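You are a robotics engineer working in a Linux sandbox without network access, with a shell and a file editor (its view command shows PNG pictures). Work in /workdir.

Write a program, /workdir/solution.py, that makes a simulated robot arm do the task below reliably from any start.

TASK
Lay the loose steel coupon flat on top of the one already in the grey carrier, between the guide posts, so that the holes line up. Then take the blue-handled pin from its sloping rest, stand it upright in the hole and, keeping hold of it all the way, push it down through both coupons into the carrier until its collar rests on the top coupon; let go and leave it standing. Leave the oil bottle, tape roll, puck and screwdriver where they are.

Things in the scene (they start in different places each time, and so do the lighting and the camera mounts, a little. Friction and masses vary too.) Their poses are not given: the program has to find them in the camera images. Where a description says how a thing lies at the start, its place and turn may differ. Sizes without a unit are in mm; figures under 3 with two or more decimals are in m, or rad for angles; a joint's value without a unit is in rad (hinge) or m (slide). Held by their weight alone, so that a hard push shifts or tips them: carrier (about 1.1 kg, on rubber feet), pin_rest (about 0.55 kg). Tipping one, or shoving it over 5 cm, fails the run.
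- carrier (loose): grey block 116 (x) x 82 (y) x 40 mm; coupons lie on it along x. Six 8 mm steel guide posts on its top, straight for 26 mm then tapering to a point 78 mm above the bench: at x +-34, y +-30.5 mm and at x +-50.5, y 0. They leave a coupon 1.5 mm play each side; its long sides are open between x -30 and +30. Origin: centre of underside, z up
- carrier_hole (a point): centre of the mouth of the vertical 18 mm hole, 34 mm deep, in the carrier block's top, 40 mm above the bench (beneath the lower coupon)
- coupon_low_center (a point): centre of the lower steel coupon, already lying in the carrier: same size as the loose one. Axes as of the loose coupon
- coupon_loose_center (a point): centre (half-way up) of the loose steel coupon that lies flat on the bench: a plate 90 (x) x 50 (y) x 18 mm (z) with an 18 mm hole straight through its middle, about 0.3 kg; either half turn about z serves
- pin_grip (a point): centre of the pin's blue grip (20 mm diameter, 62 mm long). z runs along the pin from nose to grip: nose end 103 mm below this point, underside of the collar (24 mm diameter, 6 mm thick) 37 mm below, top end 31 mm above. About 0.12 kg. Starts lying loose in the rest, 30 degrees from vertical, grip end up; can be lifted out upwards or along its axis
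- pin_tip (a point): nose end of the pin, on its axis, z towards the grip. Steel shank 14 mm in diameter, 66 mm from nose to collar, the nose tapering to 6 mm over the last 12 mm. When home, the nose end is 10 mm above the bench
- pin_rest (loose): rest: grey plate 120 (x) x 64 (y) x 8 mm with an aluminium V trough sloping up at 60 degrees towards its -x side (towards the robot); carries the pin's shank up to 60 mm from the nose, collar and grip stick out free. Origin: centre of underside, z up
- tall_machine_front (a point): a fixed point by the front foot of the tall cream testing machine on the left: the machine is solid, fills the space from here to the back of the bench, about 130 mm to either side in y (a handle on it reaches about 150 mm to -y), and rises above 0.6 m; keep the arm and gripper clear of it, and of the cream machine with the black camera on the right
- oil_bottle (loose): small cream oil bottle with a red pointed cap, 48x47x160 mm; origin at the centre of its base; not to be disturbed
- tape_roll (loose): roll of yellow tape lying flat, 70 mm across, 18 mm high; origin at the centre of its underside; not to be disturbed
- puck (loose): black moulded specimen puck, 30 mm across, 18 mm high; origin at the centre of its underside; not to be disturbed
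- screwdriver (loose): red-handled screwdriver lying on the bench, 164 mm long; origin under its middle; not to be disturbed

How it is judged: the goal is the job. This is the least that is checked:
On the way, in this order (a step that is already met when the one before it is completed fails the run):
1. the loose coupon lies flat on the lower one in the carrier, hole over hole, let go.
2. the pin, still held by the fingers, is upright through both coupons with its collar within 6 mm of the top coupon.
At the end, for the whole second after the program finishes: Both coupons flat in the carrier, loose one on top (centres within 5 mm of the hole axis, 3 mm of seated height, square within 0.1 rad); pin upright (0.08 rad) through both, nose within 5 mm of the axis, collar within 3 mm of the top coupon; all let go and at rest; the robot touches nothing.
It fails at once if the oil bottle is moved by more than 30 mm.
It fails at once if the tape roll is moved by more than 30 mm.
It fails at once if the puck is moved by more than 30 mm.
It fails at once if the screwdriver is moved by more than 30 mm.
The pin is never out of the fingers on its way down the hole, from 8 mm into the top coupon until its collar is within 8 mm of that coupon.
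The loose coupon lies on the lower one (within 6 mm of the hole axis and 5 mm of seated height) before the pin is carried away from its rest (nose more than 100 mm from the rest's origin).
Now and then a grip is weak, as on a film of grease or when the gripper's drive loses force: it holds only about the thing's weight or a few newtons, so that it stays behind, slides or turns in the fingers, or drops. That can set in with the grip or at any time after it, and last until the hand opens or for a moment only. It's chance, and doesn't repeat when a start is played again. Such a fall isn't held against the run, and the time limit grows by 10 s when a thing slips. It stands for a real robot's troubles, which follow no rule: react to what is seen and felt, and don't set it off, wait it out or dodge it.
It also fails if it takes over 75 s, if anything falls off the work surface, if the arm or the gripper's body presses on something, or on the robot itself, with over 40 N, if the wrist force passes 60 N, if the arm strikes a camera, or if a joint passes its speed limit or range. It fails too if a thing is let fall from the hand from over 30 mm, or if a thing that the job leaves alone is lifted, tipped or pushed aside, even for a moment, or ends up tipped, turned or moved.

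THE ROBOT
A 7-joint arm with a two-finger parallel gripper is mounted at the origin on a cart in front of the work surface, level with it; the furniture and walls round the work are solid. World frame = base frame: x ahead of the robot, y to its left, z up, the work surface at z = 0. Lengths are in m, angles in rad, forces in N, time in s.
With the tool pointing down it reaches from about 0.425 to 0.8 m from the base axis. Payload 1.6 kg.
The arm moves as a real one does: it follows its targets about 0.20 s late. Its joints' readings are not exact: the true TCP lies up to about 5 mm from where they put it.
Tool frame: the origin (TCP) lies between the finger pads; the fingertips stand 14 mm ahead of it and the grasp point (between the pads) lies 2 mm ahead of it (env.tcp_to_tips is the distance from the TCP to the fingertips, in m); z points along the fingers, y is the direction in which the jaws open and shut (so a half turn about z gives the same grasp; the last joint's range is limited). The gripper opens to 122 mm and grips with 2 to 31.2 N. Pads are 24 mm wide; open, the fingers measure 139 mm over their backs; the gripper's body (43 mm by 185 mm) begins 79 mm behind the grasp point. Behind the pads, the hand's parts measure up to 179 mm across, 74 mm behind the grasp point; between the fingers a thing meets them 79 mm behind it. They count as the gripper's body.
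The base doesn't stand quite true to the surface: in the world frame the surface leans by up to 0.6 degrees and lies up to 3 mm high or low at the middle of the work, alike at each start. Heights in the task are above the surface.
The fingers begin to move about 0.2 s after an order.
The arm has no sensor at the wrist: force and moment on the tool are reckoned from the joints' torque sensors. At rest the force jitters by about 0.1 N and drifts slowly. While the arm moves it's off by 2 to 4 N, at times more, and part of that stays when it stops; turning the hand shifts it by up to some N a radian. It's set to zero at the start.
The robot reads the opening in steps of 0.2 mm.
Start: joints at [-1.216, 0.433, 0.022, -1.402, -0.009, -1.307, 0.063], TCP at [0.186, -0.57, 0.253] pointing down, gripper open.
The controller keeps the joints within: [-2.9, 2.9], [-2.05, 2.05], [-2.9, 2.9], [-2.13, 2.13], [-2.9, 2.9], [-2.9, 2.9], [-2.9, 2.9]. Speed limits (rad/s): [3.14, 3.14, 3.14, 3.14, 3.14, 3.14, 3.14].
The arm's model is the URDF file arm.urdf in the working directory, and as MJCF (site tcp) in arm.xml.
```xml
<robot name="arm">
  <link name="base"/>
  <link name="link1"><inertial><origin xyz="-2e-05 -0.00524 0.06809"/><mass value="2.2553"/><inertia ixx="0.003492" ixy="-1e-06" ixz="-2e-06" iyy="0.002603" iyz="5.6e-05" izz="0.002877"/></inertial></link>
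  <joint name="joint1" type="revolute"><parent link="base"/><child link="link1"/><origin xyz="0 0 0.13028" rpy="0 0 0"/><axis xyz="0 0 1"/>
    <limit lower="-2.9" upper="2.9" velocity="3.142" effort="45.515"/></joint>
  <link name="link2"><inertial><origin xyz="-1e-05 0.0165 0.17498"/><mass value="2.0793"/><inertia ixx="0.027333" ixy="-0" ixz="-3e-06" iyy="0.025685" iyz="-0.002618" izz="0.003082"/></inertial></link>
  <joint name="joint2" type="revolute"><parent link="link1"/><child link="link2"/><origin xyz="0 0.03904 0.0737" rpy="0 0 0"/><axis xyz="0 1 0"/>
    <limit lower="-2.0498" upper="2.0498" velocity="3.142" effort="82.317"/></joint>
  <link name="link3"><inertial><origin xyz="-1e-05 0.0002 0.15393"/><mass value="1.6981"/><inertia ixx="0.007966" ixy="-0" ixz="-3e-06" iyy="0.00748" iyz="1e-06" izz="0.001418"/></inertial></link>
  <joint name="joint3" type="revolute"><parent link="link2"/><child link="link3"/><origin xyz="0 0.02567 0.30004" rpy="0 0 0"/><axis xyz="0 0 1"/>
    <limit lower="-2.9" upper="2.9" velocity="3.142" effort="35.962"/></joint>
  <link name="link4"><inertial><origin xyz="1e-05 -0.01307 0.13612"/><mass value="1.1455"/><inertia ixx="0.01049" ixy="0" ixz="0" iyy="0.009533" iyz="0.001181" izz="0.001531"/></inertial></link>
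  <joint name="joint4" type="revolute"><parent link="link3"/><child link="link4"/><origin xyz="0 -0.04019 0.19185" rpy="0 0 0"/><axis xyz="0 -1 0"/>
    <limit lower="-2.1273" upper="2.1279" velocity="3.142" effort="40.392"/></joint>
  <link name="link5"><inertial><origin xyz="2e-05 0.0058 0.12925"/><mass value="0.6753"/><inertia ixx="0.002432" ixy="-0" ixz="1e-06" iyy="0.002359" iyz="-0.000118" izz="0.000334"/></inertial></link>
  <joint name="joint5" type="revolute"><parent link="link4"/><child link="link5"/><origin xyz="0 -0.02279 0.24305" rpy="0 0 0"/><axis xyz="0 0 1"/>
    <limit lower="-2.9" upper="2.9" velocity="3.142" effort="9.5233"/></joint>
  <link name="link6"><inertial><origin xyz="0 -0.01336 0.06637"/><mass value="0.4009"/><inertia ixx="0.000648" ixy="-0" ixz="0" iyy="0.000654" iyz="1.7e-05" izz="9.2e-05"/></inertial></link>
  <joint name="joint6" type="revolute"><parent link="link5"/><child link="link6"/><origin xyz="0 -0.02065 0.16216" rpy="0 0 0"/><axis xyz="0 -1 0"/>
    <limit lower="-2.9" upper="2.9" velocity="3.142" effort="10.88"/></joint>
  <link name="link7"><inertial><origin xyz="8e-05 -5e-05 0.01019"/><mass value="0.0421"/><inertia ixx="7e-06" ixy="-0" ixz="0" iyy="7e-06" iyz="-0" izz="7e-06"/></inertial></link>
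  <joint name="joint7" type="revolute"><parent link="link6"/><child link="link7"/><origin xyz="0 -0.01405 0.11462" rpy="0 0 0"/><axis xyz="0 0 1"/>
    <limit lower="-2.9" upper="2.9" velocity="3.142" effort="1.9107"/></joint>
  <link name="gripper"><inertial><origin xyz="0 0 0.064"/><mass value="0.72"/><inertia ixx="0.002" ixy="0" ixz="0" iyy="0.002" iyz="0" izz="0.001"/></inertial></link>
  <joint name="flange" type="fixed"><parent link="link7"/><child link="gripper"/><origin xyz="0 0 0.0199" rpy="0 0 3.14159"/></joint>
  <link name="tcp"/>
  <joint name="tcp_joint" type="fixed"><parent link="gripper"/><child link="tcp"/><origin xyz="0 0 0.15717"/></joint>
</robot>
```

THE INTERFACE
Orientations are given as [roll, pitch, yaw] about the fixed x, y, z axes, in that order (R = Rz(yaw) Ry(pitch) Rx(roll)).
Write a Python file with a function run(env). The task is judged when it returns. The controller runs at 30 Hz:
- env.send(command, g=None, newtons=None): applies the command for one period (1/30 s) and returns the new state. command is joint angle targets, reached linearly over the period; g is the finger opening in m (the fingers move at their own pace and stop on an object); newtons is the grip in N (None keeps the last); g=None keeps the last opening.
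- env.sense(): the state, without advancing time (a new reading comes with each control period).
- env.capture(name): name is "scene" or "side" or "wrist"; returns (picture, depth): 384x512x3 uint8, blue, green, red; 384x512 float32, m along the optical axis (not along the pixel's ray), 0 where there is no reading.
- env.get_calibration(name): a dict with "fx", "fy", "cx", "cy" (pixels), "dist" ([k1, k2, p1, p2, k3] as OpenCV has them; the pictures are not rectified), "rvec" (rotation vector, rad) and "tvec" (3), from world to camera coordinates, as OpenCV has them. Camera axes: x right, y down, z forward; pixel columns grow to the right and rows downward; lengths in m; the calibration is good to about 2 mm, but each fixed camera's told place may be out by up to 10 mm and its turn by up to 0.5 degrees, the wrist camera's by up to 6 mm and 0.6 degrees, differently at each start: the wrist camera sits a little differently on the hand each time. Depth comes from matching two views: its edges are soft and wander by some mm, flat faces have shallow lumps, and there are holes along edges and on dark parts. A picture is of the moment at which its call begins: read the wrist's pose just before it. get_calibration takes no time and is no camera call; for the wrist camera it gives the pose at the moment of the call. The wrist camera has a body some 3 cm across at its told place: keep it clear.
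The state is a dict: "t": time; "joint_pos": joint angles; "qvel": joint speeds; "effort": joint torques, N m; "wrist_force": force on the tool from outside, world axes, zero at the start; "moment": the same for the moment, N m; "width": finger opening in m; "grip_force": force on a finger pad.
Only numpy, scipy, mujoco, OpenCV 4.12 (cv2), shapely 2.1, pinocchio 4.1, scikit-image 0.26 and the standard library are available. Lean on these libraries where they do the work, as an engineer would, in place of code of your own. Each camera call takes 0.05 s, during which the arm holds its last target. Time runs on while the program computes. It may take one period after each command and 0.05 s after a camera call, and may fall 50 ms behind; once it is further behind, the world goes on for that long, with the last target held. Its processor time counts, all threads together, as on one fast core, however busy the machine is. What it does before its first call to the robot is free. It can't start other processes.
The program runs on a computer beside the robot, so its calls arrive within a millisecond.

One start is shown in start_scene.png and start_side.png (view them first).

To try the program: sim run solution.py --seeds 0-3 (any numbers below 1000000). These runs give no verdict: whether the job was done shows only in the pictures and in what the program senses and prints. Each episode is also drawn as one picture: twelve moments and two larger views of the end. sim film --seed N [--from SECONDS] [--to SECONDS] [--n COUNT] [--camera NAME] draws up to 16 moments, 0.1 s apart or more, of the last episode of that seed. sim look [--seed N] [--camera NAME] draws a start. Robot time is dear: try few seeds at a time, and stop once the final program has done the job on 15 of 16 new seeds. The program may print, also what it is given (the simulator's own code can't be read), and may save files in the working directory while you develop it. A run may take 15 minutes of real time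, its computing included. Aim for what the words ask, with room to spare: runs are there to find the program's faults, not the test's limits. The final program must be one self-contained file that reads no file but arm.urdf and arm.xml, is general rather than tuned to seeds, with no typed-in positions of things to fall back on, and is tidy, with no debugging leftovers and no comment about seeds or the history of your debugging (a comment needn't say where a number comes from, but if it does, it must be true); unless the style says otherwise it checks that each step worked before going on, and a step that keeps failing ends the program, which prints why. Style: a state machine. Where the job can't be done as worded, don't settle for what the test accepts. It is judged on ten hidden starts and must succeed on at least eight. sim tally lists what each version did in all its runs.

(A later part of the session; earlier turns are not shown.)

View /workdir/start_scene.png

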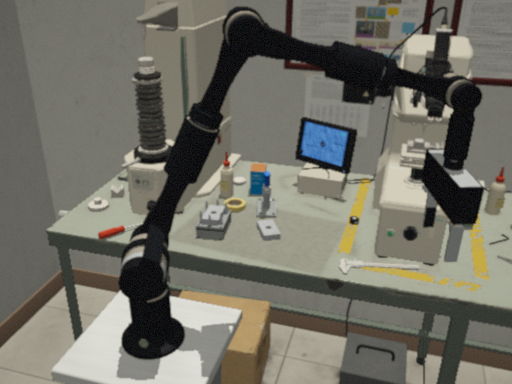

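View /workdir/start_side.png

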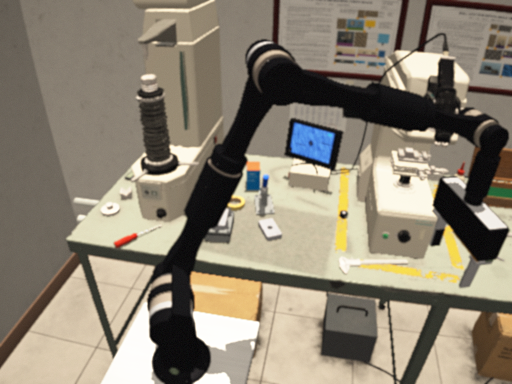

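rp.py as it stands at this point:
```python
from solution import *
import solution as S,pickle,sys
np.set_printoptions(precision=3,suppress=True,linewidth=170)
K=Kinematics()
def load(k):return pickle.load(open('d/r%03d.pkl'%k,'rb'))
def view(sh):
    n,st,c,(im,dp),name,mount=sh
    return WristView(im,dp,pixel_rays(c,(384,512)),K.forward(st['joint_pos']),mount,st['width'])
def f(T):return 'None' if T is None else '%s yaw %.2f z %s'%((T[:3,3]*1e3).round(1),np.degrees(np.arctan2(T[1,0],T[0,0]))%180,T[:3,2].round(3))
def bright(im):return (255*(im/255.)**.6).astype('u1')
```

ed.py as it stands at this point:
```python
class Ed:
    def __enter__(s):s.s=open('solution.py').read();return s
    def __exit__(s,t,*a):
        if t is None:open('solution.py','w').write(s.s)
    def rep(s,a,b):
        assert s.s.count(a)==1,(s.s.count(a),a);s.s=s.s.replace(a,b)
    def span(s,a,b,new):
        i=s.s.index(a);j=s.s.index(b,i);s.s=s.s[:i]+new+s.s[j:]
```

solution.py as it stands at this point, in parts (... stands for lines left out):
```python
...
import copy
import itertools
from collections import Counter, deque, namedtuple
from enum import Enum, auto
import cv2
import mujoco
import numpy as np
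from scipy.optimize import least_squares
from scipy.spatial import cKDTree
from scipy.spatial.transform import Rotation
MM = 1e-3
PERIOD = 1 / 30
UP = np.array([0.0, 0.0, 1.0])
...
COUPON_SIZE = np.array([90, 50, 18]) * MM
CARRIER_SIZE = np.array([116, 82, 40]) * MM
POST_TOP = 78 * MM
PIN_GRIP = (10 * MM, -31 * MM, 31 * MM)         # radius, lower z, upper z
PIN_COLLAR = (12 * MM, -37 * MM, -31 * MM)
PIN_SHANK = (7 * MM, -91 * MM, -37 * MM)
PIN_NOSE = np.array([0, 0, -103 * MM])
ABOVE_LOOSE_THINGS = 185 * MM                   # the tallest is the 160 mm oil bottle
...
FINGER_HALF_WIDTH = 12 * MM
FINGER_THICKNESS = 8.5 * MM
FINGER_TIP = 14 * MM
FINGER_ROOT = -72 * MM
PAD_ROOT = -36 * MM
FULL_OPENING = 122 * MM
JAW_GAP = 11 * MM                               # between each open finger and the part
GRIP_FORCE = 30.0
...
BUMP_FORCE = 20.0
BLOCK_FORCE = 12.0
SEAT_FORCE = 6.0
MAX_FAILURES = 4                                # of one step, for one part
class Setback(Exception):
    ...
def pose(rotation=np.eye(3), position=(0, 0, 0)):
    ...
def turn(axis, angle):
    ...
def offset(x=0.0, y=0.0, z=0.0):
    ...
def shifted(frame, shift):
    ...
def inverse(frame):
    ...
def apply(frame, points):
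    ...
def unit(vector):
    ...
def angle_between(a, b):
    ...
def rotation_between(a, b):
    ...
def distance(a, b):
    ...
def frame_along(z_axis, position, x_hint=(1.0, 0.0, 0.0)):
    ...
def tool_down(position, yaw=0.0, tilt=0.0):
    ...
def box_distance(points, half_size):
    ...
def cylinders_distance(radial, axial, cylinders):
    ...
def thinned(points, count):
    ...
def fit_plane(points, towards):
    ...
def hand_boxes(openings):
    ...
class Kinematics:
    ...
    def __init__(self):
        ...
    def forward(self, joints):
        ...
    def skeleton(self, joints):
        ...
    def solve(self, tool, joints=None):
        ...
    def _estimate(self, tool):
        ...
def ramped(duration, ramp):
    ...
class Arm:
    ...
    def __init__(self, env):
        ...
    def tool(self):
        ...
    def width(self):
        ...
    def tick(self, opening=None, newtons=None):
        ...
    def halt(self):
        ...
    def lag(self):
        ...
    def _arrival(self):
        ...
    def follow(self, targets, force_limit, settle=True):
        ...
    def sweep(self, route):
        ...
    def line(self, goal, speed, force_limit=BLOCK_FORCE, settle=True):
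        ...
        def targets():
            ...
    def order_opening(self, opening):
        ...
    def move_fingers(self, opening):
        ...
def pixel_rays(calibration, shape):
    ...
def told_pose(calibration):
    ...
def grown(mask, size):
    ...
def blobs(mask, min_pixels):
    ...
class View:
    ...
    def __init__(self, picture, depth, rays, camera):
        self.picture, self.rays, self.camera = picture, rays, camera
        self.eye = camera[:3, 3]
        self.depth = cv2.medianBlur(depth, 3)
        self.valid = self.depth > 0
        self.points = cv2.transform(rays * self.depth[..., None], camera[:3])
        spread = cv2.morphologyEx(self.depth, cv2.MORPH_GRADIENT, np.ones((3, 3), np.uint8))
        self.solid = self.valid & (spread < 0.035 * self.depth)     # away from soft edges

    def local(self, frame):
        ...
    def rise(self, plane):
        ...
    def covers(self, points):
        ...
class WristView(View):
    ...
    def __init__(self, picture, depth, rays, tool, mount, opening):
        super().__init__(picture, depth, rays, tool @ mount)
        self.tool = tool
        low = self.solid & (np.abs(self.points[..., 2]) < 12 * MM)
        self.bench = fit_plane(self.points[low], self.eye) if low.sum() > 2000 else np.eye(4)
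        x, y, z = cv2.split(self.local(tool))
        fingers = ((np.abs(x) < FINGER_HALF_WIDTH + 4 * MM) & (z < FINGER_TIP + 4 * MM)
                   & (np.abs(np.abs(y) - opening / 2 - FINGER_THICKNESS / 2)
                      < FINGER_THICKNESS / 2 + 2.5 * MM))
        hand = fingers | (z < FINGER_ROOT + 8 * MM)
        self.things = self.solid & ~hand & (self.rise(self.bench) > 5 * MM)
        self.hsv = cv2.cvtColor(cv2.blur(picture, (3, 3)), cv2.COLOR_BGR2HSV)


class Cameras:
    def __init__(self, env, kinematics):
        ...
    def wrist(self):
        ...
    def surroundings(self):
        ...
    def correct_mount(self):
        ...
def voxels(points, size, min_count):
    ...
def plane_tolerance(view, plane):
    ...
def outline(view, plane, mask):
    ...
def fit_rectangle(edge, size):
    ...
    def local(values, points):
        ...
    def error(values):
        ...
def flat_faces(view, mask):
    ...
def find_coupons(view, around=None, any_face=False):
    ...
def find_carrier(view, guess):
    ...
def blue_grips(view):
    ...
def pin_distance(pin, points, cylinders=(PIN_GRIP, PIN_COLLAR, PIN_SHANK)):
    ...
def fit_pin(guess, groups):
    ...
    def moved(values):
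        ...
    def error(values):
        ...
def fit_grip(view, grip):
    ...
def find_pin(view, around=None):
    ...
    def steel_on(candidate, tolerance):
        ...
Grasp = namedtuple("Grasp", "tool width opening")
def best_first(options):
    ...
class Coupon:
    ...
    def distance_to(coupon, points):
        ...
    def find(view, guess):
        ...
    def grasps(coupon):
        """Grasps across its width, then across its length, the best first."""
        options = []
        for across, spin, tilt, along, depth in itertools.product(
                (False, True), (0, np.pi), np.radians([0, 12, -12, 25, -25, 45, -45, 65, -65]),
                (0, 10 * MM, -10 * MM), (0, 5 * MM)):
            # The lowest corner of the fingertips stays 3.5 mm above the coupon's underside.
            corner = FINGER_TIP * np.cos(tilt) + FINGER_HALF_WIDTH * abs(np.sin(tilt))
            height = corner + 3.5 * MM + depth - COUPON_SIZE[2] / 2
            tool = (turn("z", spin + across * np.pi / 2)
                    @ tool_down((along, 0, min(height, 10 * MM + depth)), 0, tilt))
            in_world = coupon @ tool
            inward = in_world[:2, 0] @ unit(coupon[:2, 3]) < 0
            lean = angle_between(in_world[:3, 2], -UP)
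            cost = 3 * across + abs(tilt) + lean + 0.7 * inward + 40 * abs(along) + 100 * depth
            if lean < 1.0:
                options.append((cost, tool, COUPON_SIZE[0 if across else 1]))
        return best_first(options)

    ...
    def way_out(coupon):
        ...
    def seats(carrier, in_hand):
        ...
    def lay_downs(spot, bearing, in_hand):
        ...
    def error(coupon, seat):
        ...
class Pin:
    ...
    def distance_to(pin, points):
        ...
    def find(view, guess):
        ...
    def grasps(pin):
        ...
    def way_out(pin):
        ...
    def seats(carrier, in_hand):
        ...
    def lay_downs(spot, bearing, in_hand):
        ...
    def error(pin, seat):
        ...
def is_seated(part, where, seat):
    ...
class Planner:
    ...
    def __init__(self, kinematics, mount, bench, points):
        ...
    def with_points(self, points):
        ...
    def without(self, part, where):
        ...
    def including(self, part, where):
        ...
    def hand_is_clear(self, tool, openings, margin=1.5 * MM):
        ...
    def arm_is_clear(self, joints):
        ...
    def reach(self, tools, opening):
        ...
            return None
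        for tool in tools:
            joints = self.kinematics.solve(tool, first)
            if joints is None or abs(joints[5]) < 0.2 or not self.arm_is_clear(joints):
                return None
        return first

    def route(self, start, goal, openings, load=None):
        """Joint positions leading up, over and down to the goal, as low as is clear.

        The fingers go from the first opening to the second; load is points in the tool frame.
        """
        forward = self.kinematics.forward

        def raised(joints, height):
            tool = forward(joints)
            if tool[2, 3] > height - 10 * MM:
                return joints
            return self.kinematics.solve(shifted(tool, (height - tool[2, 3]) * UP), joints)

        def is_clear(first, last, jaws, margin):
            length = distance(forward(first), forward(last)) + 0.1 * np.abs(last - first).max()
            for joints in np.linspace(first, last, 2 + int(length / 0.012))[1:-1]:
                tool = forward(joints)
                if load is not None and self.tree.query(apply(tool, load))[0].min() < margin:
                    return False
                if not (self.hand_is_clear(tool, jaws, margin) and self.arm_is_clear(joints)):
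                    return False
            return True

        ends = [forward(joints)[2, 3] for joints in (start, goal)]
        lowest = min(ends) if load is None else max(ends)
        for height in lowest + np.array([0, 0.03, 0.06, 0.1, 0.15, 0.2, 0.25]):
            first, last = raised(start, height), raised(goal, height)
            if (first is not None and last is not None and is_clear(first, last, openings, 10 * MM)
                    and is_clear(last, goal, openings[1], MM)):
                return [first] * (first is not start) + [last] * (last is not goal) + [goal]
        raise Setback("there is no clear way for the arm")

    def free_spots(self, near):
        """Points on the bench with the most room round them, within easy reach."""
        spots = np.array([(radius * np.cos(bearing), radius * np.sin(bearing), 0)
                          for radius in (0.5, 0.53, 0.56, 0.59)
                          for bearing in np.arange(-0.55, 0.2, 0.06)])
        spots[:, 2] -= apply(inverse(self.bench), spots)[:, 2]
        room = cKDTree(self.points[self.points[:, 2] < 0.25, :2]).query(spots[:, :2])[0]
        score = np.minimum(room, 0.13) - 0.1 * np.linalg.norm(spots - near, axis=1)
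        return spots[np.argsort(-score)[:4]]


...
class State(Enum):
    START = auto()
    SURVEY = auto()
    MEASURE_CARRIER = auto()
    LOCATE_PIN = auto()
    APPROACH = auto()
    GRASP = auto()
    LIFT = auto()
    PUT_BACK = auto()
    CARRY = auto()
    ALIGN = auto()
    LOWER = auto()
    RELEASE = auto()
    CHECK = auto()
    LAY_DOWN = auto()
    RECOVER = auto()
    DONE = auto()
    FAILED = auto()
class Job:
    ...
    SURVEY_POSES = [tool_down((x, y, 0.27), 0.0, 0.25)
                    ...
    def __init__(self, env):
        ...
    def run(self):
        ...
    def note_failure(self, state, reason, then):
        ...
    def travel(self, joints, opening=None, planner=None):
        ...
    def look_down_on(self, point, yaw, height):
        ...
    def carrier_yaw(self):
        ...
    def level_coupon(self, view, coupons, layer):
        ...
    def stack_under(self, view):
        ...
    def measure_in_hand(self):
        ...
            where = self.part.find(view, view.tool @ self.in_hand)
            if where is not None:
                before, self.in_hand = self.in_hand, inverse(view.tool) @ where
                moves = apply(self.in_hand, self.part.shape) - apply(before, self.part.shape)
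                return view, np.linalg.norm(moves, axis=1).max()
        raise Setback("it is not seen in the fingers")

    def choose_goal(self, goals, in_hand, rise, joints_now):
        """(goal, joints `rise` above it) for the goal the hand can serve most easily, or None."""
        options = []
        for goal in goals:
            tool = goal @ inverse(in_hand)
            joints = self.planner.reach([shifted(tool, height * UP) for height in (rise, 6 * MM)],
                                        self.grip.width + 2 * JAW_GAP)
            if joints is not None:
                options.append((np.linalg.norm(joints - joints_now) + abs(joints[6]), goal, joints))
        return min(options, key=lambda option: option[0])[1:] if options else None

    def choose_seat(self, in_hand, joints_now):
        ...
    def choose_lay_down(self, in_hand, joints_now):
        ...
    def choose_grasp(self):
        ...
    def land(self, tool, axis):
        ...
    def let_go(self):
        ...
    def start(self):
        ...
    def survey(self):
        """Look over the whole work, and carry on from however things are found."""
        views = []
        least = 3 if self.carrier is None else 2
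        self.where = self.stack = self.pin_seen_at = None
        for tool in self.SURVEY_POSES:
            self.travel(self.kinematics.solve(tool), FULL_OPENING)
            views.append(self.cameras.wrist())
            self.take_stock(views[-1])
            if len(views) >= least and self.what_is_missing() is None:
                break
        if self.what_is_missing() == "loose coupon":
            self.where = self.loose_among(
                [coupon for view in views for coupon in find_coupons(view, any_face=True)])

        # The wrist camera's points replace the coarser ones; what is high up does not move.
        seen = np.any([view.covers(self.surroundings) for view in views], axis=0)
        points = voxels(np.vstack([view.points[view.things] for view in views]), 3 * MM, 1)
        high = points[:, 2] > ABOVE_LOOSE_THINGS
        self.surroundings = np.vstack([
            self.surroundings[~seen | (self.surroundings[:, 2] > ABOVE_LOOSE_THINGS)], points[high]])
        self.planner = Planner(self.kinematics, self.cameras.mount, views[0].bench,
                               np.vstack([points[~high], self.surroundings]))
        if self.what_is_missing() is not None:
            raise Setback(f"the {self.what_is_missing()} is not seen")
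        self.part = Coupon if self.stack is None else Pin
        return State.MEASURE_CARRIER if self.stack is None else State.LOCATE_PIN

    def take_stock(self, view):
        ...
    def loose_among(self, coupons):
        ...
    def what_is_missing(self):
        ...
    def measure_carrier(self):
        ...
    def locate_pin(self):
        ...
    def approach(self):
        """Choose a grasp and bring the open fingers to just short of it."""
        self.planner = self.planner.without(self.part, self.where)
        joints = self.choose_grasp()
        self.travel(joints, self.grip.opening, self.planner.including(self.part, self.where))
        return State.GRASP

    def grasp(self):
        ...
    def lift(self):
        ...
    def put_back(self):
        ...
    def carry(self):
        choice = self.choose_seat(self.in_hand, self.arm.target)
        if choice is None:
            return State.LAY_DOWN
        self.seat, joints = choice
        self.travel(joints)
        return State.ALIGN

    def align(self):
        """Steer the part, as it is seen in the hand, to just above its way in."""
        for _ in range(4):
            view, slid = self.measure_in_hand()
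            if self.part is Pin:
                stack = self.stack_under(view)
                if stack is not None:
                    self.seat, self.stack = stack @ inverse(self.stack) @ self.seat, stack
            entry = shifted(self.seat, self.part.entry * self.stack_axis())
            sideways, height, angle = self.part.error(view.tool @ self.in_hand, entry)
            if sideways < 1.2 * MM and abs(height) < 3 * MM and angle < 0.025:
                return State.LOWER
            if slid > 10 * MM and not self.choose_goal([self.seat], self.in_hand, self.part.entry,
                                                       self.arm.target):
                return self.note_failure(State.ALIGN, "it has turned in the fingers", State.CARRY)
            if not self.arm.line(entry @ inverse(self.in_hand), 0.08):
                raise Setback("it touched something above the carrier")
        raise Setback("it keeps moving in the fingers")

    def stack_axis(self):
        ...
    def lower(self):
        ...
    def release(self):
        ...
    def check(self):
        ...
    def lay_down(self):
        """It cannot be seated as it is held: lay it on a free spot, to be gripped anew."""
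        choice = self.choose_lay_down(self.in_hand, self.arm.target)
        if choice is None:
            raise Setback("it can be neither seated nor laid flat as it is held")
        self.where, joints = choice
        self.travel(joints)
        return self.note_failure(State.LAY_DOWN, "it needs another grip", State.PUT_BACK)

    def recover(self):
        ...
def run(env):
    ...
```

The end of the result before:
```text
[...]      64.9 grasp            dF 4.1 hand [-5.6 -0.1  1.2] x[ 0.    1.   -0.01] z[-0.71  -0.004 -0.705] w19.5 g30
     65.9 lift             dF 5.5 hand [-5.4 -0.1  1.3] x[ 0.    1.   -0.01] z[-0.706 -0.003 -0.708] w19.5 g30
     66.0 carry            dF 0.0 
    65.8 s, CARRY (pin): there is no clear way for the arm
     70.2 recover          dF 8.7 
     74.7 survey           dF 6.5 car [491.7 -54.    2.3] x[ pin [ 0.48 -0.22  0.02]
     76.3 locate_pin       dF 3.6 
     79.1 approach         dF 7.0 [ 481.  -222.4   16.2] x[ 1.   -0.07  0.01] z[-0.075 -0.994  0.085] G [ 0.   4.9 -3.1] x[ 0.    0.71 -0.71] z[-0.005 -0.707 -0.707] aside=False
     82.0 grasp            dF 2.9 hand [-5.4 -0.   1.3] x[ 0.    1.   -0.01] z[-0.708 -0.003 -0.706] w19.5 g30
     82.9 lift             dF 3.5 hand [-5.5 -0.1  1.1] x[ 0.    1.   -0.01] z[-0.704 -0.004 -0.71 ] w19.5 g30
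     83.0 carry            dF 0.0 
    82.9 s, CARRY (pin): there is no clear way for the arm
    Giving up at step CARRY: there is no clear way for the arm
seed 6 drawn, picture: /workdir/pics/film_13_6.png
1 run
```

```bash
cd /workdir; cat > t7.py <<'E'
from rp import *
k=41017;log,shots=load(k);P=np.load('d/c%d.npy'%k);print(len(P))
I=np.zeros((900,1800,3),'u1')
for p in P[np.argsort(P[:,2])]:
    c=cv2.applyColorMap(np.array([[min(255,p[2]*450+20)]],'u1'),cv2.COLORMAP_TURBO)[0,0].tolist()
    cv2.circle(I,(int((.35-p[1])*1000),int((.95-p[0])*1000)),1,c,-1)
    if p[0]<.68:cv2.circle(I,(950+int((.3-p[1])*1000),int((.85-p[2])*1000)),1,c,-1)
cv2.imwrite('d/m.png',I)
ws=[s for s in shots if s[0]=='wrist'];v=view(ws[1])
pl=Planner(K,ws[-1][5],v.bench,P)
o=P[(P[:,1]<-.2)&(P[:,1]>-.42)&(P[:,2]>.25)&(P[:,0]<.7)];print(o.min(0),o.max(0))
s=[s for s in ws if s[4]=='pin:lift'][-1];v=view(s);ih=inverse(v.tool)@find_pin(v);q=s[1]['joint_pos']
class J(Job):
    def __init__(s):pass
j=J();j.planner=pl;j.part=Pin;j.grip=Grasp(None,.02,.04);j.stack=pose(position=(.4917,-.054,.0023))
seat,g=j.choose_seat(ih,q);print(q,g,K.forward(q),K.forward(g))
ld=apply(ih,Pin.shape)
for h in (0.22,.28,.32):
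  a=K.solve(shifted(K.forward(q),(h-K.forward(q)[2,3])*UP),q);b=K.solve(shifted(K.forward(g),max(0,h-K.forward(g)[2,3])*UP),g);print(h,a,b)
  if a is not None and b is not None:
    for x in np.linspace(a,b,8):
        T=K.forward(x);print('  ',T[:3,3],pl.hand_is_clear(T,.02,.01),pl.tree.query(K.skeleton(x))[0].min().round(3),pl.tree.query(apply(T,ld))[0].min().round(3))
for z in(.018,.063,.11):print(z,pl.tree.query(K.skeleton(K.solve(tool_down((.4908,-.2805,z)))))[0].min())
E
python t7.py
```

View /workdir/d/m.png

```text
21743
[ 0.533 -0.413  0.43 ] [ 0.585 -0.307  0.498]
[-0.669  0.741  0.    -1.57   0.575 -1.316 -2.458] [-0.033  0.721  0.    -1.215 -0.017 -1.987 -0.028] [[ 0.055  0.998  0.043  0.481]
 [ 0.768 -0.07   0.637 -0.219]
 [ 0.638 -0.002 -0.77   0.055]
 [ 0.     0.     0.     1.   ]] [[ 0.71  -0.007 -0.704  0.496]
 [-0.003 -1.     0.008 -0.054]
 [-0.704 -0.004 -0.71   0.222]
 [ 0.     0.     0.     1.   ]]
0.22 [-0.669  0.545  0.    -1.44   0.555 -1.591 -2.283] [-0.033  0.721  0.    -1.215 -0.017 -1.987 -0.028]
   [ 0.481 -0.219  0.22 ] True 0.056 0.133
   [ 0.482 -0.191  0.214] True 0.012 0.114
   [ 0.483 -0.165  0.21 ] True 0.008 0.096
   [ 0.483 -0.142  0.208] True 0.06 0.079
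   [ 0.485 -0.12   0.208] True 0.118 0.062
   [ 0.488 -0.098  0.211] True 0.118 0.048
   [ 0.491 -0.077  0.216] True 0.117 0.042
   [ 0.496 -0.054  0.222] True 0.117 0.045
0.28 [-0.669  0.498  0.    -1.358  0.56  -1.701 -2.215] [-0.033  0.683  0.    -1.136 -0.018 -2.105 -0.03 ]
   [ 0.481 -0.219  0.28 ] False 0.05 0.169
   [ 0.482 -0.192  0.273] True 0.023 0.171
   [ 0.483 -0.167  0.268] True 0.007 0.154
   [ 0.484 -0.144  0.266] True 0.055 0.136
   [ 0.485 -0.122  0.266] True 0.115 0.119
   [ 0.488 -0.1    0.269] True 0.118 0.106
   [ 0.492 -0.078  0.273] True 0.117 0.099
   [ 0.496 -0.054  0.28 ] True 0.117 0.102
0.32 [-0.669  0.474  0.    -1.292  0.568 -1.777 -2.166] [-0.033  0.664  0.    -1.067 -0.019 -2.191 -0.032]
   [ 0.481 -0.219  0.32 ] False 0.057 0.135
   [ 0.482 -0.193  0.313] False 0.032 0.153
   [ 0.483 -0.168  0.308] True 0.026 0.169
   [ 0.484 -0.145  0.305] True 0.067 0.175
   [ 0.486 -0.123  0.305] True 0.118 0.158
   [ 0.489 -0.101  0.308] True 0.118 0.145
   [ 0.492 -0.079  0.313] True 0.117 0.139
   [ 0.496 -0.054  0.32 ] True 0.117 0.142
0.018 0.12100577457198942
0.063 0.10081862942157704
0.11 0.0707884923455884
```

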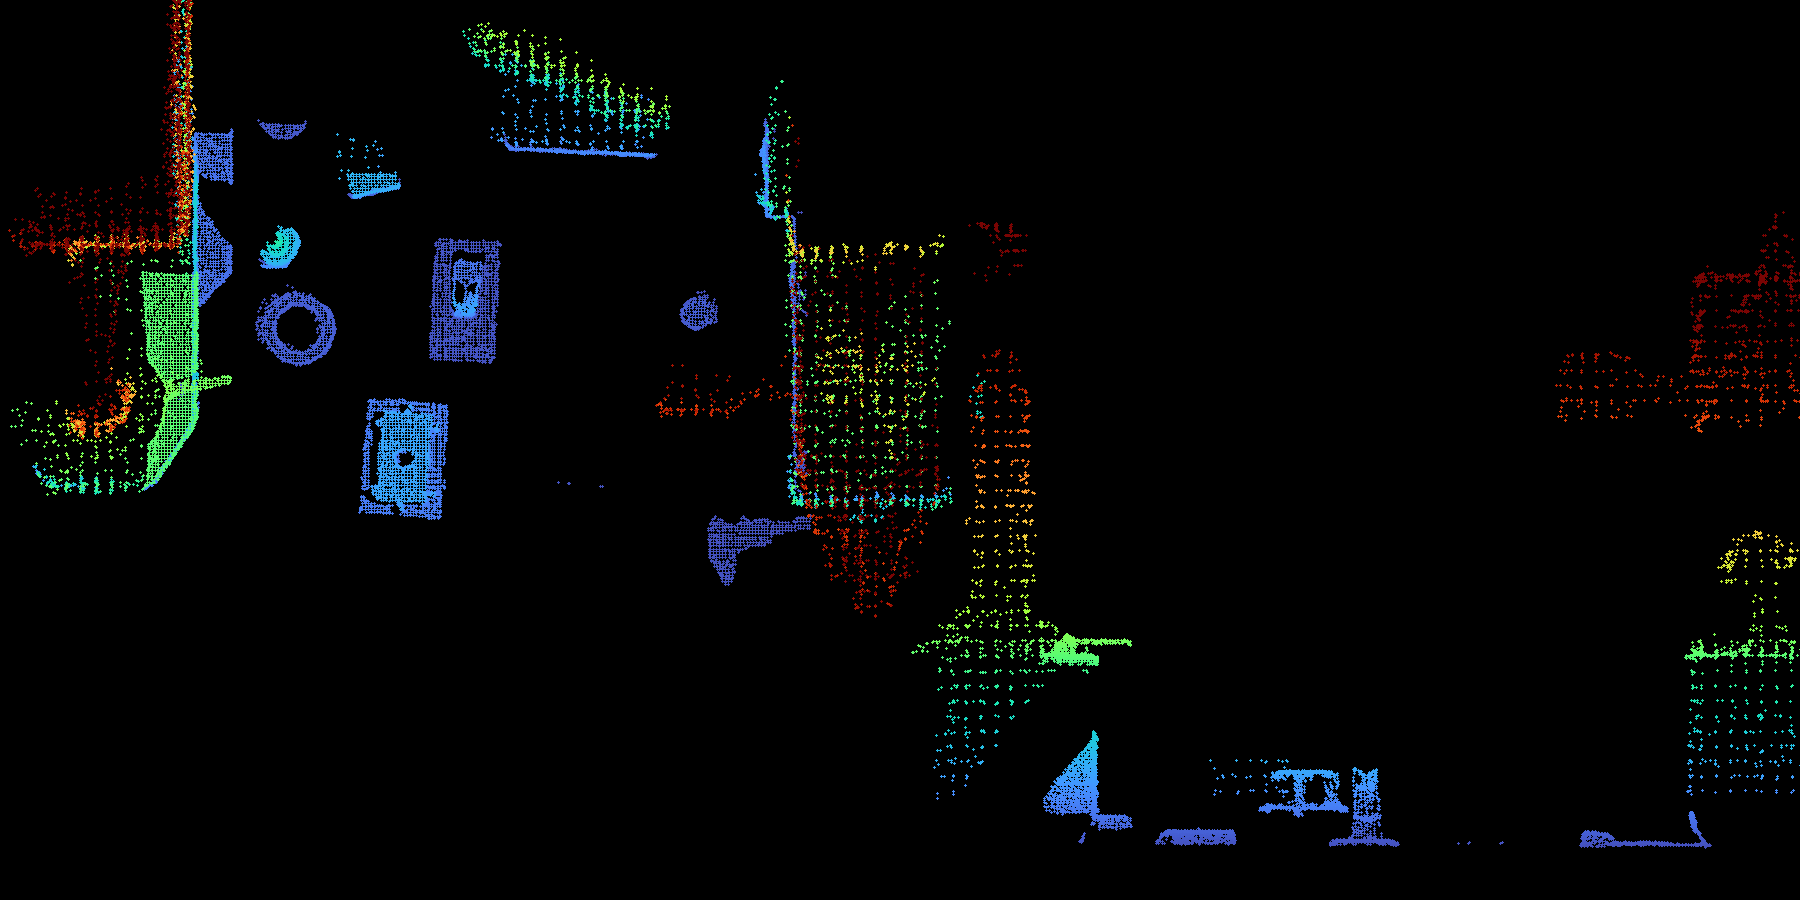

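```bash
cd /workdir; cat > t8.py <<'E'
from rp import *
for k in (41017,29799):
  log,shots=load(k)
  for s in [s for s in shots if s[4]=='coupon:survey'][:3]:
    v=view(s);sp=cv2.morphologyEx(v.depth, cv2.MORPH_GRADIENT, np.ones((3, 3), np.uint8))/np.maximum(v.depth,1e-3)
    h,sa,va=cv2.split(v.hsv);red=((h<8)|(h>172))&(sa>130)&v.valid&(v.points[...,2]>.08)&(v.points[...,0]>.5)
    print('red',red.sum(),v.points[red][:,2].max() if red.any() else 0,v.points[red&v.solid][:,2].max() if (red&v.solid).any() else 0)
    for c in find_coupons(v):
        if c[2,3]<.02:
            for th in(.035,.02,.015,.012):
                P=v.points[v.things&(sp<th)];d=Coupon.distance_to(c,P);print('   ',th,((d>.006)&(d<.025)).sum(),d[d<.025].max().round(4))
E
python t8.py
```

```text
red 0 0 0
    0.035 14 0.0081
    0.02 0 0.0012
    0.015 0 0.0012
    0.012 0 0.0012
red 741 0.29687878 0.29687878
    0.035 0 0.0053
    0.02 0 0.0013
    0.015 0 0.0013
    0.012 0 0.0013
    0.035 0 0.005
    0.02 0 0.0013
    0.015 0 0.0009
    0.012 0 0.0009
red 513 0.13837144 0.13837144
    0.035 42 0.0128
    0.02 0 0.0027
    0.015 0 0.0011
    0.012 0 0.0011
red 0 0 0
    0.035 9 0.0099
    0.02 0 0.0011
    0.015 0 0.0011
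    0.012 0 0.001
red 695 0.16106388 0.15995726
    0.035 4 0.0068
    0.02 0 0.0012
    0.015 0 0.0012
    0.012 0 0.0012
red 0 0 0
```

```bash
cd /workdir; python - <<'E'
from ed import Ed
with Ed() as e:
    e.rep('''        self.solid = self.valid & (spread < 0.035 * self.depth)     # away from soft edges
''','''        self.solid = self.valid & (spread < 0.035 * self.depth)     # away from soft edges
        self.crisp = self.valid & (spread < 0.018 * self.depth)     # ... even of low steps
''')
    e.rep('''        self.hsv = cv2.cvtColor(cv2.blur(picture, (3, 3)), cv2.COLOR_BGR2HSV)
''','''        self.hsv = cv2.cvtColor(cv2.blur(picture, (3, 3)), cv2.COLOR_BGR2HSV)

    def obstacles(self):
        return self.points[self.things & (self.crisp | (self.points[..., 2] > POST_TOP))]
''')
    e.rep("np.vstack([view.points[view.things] for view in views])","np.vstack([view.obstacles() for view in views])")
    e.rep("tool_down((along, 0, min(height, 10 * MM + depth)), 0, tilt))","tool_down((along, 0, height), 0, tilt))")
    e.span("    def route(self","    def free_spots",'''    def leg_is_clear(self, first, last, openings, load, margin):
        """Check a straight move in joint space; load is the held part's points in the tool frame."""
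        forward = self.kinematics.forward
        length = distance(forward(first), forward(last)) + 0.1 * np.abs(last - first).max()
        steps = np.linspace(first, last, 2 + int(length / 0.012))[1:-1]
        if not all(map(self.arm_is_clear, steps)):
            return False
        for tool in map(forward, steps):
            if load is not None:
                held = apply(tool, load)
                gaps = self.tree.query(held, distance_upper_bound=margin)[0]
                if min(gaps.min(), apply(inverse(self.bench), held)[:, 2].min()) < margin:
                    return False
            if not self.hand_is_clear(tool, openings, margin):
                return False
        return True

    def route(self, start, goal, openings, load=None):
        """Joint positions leading up, over and down to the goal, by a detour if need be.

        The fingers go from the first opening to the second on the way.
        """
        def raised(joints, height, opening):
            tool = self.kinematics.forward(joints)
            if tool[2, 3] > height - 10 * MM:
                return joints
            above = self.kinematics.solve(shifted(tool, (height - tool[2, 3]) * UP), joints)
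            if above is None or not self.leg_is_clear(joints, above, opening, load, 0.5 * MM):
                return None
            return above

        def is_clear(*stops):
            return all(self.leg_is_clear(first, last, openings, load, 10 * MM)
                       for first, last in zip(stops, stops[1:]))

        def without_repeats(stops):
            return [stop for before, stop in zip([start] + stops, stops) if stop is not before]

        ends = [self.kinematics.forward(joints)[2, 3] for joints in (start, goal)]
        lowest = min(ends) if load is None else max(ends)
        crossings = [(start, goal)]
        for height in lowest + np.array([0, 0.03, 0.06, 0.1, 0.15, 0.2]):
            first, last = raised(start, height, openings[0]), raised(goal, height, openings[1])
            if first is not None and last is not None:
                if is_clear(first, last):
                    return without_repeats([first, last, goal]) or [goal]
                crossings.append((first, last))
        generator = np.random.default_rng(0)
        for spread, (first, last) in zip(np.linspace(0.3, 1.5, 120), itertools.cycle(crossings)):
            via = (first + last) / 2 + spread * generator.normal(0, (0.3, 0.2, 0, 0.25, 0.4, 0.4, 0.6))
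            if (np.all(np.abs(via) < self.kinematics.limits) and self.arm_is_clear(via)
                    and is_clear(first, via, last)):
                return without_repeats([first, via, last, goal])
        raise Setback("there is no clear way for the arm")

''')
    e.span("    def choose_goal(","    def land(",'''    def servable(self, goals, in_hand, rise, joints_now):
        """(goal, joints `rise` above it) for the goals the hand can serve, the easiest first."""
        opening = self.part.width_along(in_hand[1, :3]) + 2 * JAW_GAP
        options = []
        for goal in goals:
            tool = goal @ inverse(in_hand)
            joints = self.planner.reach([shifted(tool, height * UP) for height in (rise, 6 * MM)],
                                        opening)
            if joints is not None:
                options.append((np.linalg.norm(joints - joints_now) + abs(joints[6]), goal, joints))
        return [option[1:] for option in sorted(options, key=lambda option: option[0])]

    def seats(self, in_hand, joints_now):
        seats = self.part.seats(self.stack if self.part is Pin else self.carrier, in_hand)
        return self.servable(seats, in_hand, self.part.hover, joints_now)

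    def lay_downs(self, in_hand, joints_now):
        for spot in self.planner.free_spots(self.where[:3, 3]):
            goals = self.part.lay_downs(spot, np.arctan2(spot[1], spot[0]), in_hand)
            yield from self.servable(goals, in_hand, 30 * MM, joints_now)

    def grasps(self, where):
        """(grasp, joints just short of it) for the grasps that are clear and in reach."""
        for grip in self.part.grasps(where):
            tool = where @ grip.tool
            if self.planner.hand_is_clear(tool, grip.opening):
                tools = [tool @ offset(z=-back * self.part.stand_off) for back in (1, 0.5, 0)]
                joints = self.planner.reach(tools + [shifted(tool, self.part.way_out(where))],
                                            grip.opening)
                if joints is not None:
                    yield grip, joints

    def choose_grasp(self):
        """(grasp, joints, aside): the best that lets the part be seated, or else moved aside."""
        possible = []
        for grip, joints in self.grasps(self.where):
            if self.seats(inverse(grip.tool), joints):
                return grip, joints, False
            possible.append((grip, joints))
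        for grip, joints in possible:
            if any(self.lay_downs(inverse(grip.tool), joints)):
                return grip, joints, True
        raise Setback("there is no way to grip it where it lies")

''')
    e.rep("        joints = self.choose_grasp()\n","        self.grip, joints, self.aside = self.choose_grasp()\n")
    e.span("        choice = self.choose_seat(","        self.travel(joints)\n        return State.ALIGN",'''        """Bring it over its seat."""
        seats = self.seats(self.in_hand, self.arm.target)
        if not seats:
            return State.LAY_DOWN
        self.seat, joints = seats[0]
''')
    e.rep('''self.choose_goal([self.seat], self.in_hand, self.part.entry,
                                                       self.arm.target):''','''self.servable([self.seat], self.in_hand, self.part.entry,
                                                    self.arm.target):''')
    e.span("        choice = self.choose_lay_down(","        self.travel(joints)\n        return self.note",'''        options = list(itertools.islice(self.lay_downs(self.in_hand, self.arm.target), 8))
        if not options:
            raise Setback("it can be neither seated nor laid flat as it is held")
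        handy = (option for option in options
                 if any(self.seats(inverse(grip.tool), joints)
                        for grip, joints in itertools.islice(self.grasps(option[0]), 3)))
        self.where, joints = next(handy, options[0])
''')
    e.rep('''        opening = self.part.width_along(in_hand[1, :3]) + 2 * JAW_GAP
''','''        opening = 2 * (np.abs(apply(in_hand, self.part.shape)[:, 1]).max() + JAW_GAP)
''')
    e.rep("        self.where, joints = next(handy, options[0])\n        self.travel(joints)\n","        self.where, joints = next(handy, options[0])\n        self.travel(joints)\n")
E
sed -i 's/seat,g=j.choose_seat(ih,q)/seat,g=j.seats(ih,q)[0]/' t7.py; cat >> t7.py <<'E'
import time;t=time.process_time();print(pl.route(q,g,(.02,.02),ld),time.process_time()-t)
# planning over many lying-pin poses
rng=np.random.default_rng(1);n=0
j.carrier=j.stack
for i in range(150):
    a=rng.uniform(-np.pi,np.pi);w=frame_along(np.array([np.cos(a),np.sin(a),0]),np.array([rng.uniform(.42,.66),rng.uniform(-.26,.08),.013]))
    if pl.tree.query(apply(w,Pin.shape))[0].min()<.002 or np.any(box_distance(apply(inverse(j.stack),apply(w,Pin.shape))[:,:2],CARRIER_SIZE[:2]/2)<0):continue
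    n+=1
    if n>36:break
    j.where=w;t=time.process_time();msg=''
    try:
        gr,jo,aside=j.choose_grasp();msg='aside' if aside else 'direct';ih=inverse(gr.tool)
        look=K.solve(tool_down((max(.45,w[0,3]),w[1,3],.17)))
        pl.including(Pin,w).route(look,jo,(.122,gr.opening));msg+=' in'
        q=K.solve(shifted(w@gr.tool,Pin.way_out(w)),jo)
        if aside:
            j.in_hand=ih;j.arm=type('A',(),{'target':q});j.travel=lambda g:pl.route(q,g,(.02,.02),apply(ih,Pin.shape));j.note_failure=lambda *a:0
            j.lay_down();msg+=' laid';gr,jo,aside=j.choose_grasp();ih=inverse(gr.tool);q=K.solve(shifted(j.where@gr.tool,Pin.way_out(j.where)),jo);msg+=' AGAIN' if aside else ''
        r=pl.route(q,j.seats(ih,q)[0][1],(.02,.02),apply(ih,Pin.shape));msg+=' ok %d'%len(r)
    except (Setback,IndexError) as x:msg+=' FAIL '+str(x)
    print(w[:2,3],round(np.degrees(a)),msg,round(time.process_time()-t,2))
E
python t7.py | tail -38
```

```text
0.11 0.0707884923455884
[array([-0.557,  0.756,  0.   , -1.517,  0.078, -1.599, -1.14 ]), array([-0.033,  0.721,  0.   , -1.215, -0.017, -1.987, -0.028])] 0.0848594200000008
[ 0.648 -0.211] 4 direct in ok 2 0.32
[ 0.495 -0.116] 162 aside in laid ok 2 0.45
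[ 0.452 -0.123] -17 aside in laid ok 2 0.6
[0.536 0.073] -79 direct in FAIL there is no clear way for the arm 0.57
[0.459 0.07 ] -80 direct in ok 2 0.13
[0.567 0.052] 100 aside FAIL there is no clear way for the arm 0.91
[ 0.617 -0.028] -127 aside in laid ok 2 0.88
[0.44  0.031] -111 aside in laid ok 2 1.46
[ 0.483 -0.117] -178 aside in laid ok 2 0.49
[ 0.577 -0.113] 81 aside in laid ok 2 0.46
[0.572 0.015] 132 aside in laid ok 2 1.41
[ 0.55  -0.193] -57 aside in laid ok 2 0.63
[ 0.478 -0.173] 179 aside in laid ok 2 0.64
[ 0.451 -0.132] 71 aside in laid ok 2 0.46
[ 0.469 -0.164] -140 direct in ok 2 0.1
[0.563 0.052] 93 aside FAIL there is no clear way for the arm 0.73
[ 0.54  -0.234] 68 direct in ok 2 0.12
[ 0.608 -0.16 ] 2 aside in laid ok 2 0.42
[ 0.546 -0.209] 97 direct in ok 2 0.1
[ 0.516 -0.16 ] 167 aside in laid ok 2 0.48
[0.514 0.071] 123 aside in laid AGAIN FAIL list index out of range 2.28
[ 0.586 -0.083] 45 aside in laid ok 2 0.63
[0.515 0.06 ] -69 aside in laid AGAIN FAIL list index out of range 2.26
[ 0.541 -0.254] -43 aside in laid ok 2 0.41
[ 0.653 -0.163] -2 aside in laid ok 2 0.49
[ 0.526 -0.189] 89 direct in ok 2 0.1
[ 0.424 -0.157] 146 aside in laid ok 2 0.34
[0.483 0.029] 180 aside in laid ok 2 1.37
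[ 0.603 -0.251] -49 aside in laid ok 2 0.64
[ 0.61  -0.054] -40 aside in laid ok 2 0.82
[0.458 0.064] 25 aside in laid ok 2 1.71
[ 0.486 -0.214] 78 direct in ok 2 0.13
[ 0.462 -0.195] -163 aside in laid ok 2 0.56
[0.528 0.065] 13 aside in laid ok 2 2.94
[ 0.611 -0.032] 163 aside in laid ok 2 0.8
[ 0.645 -0.252] 124 direct in ok 2 0.11
```

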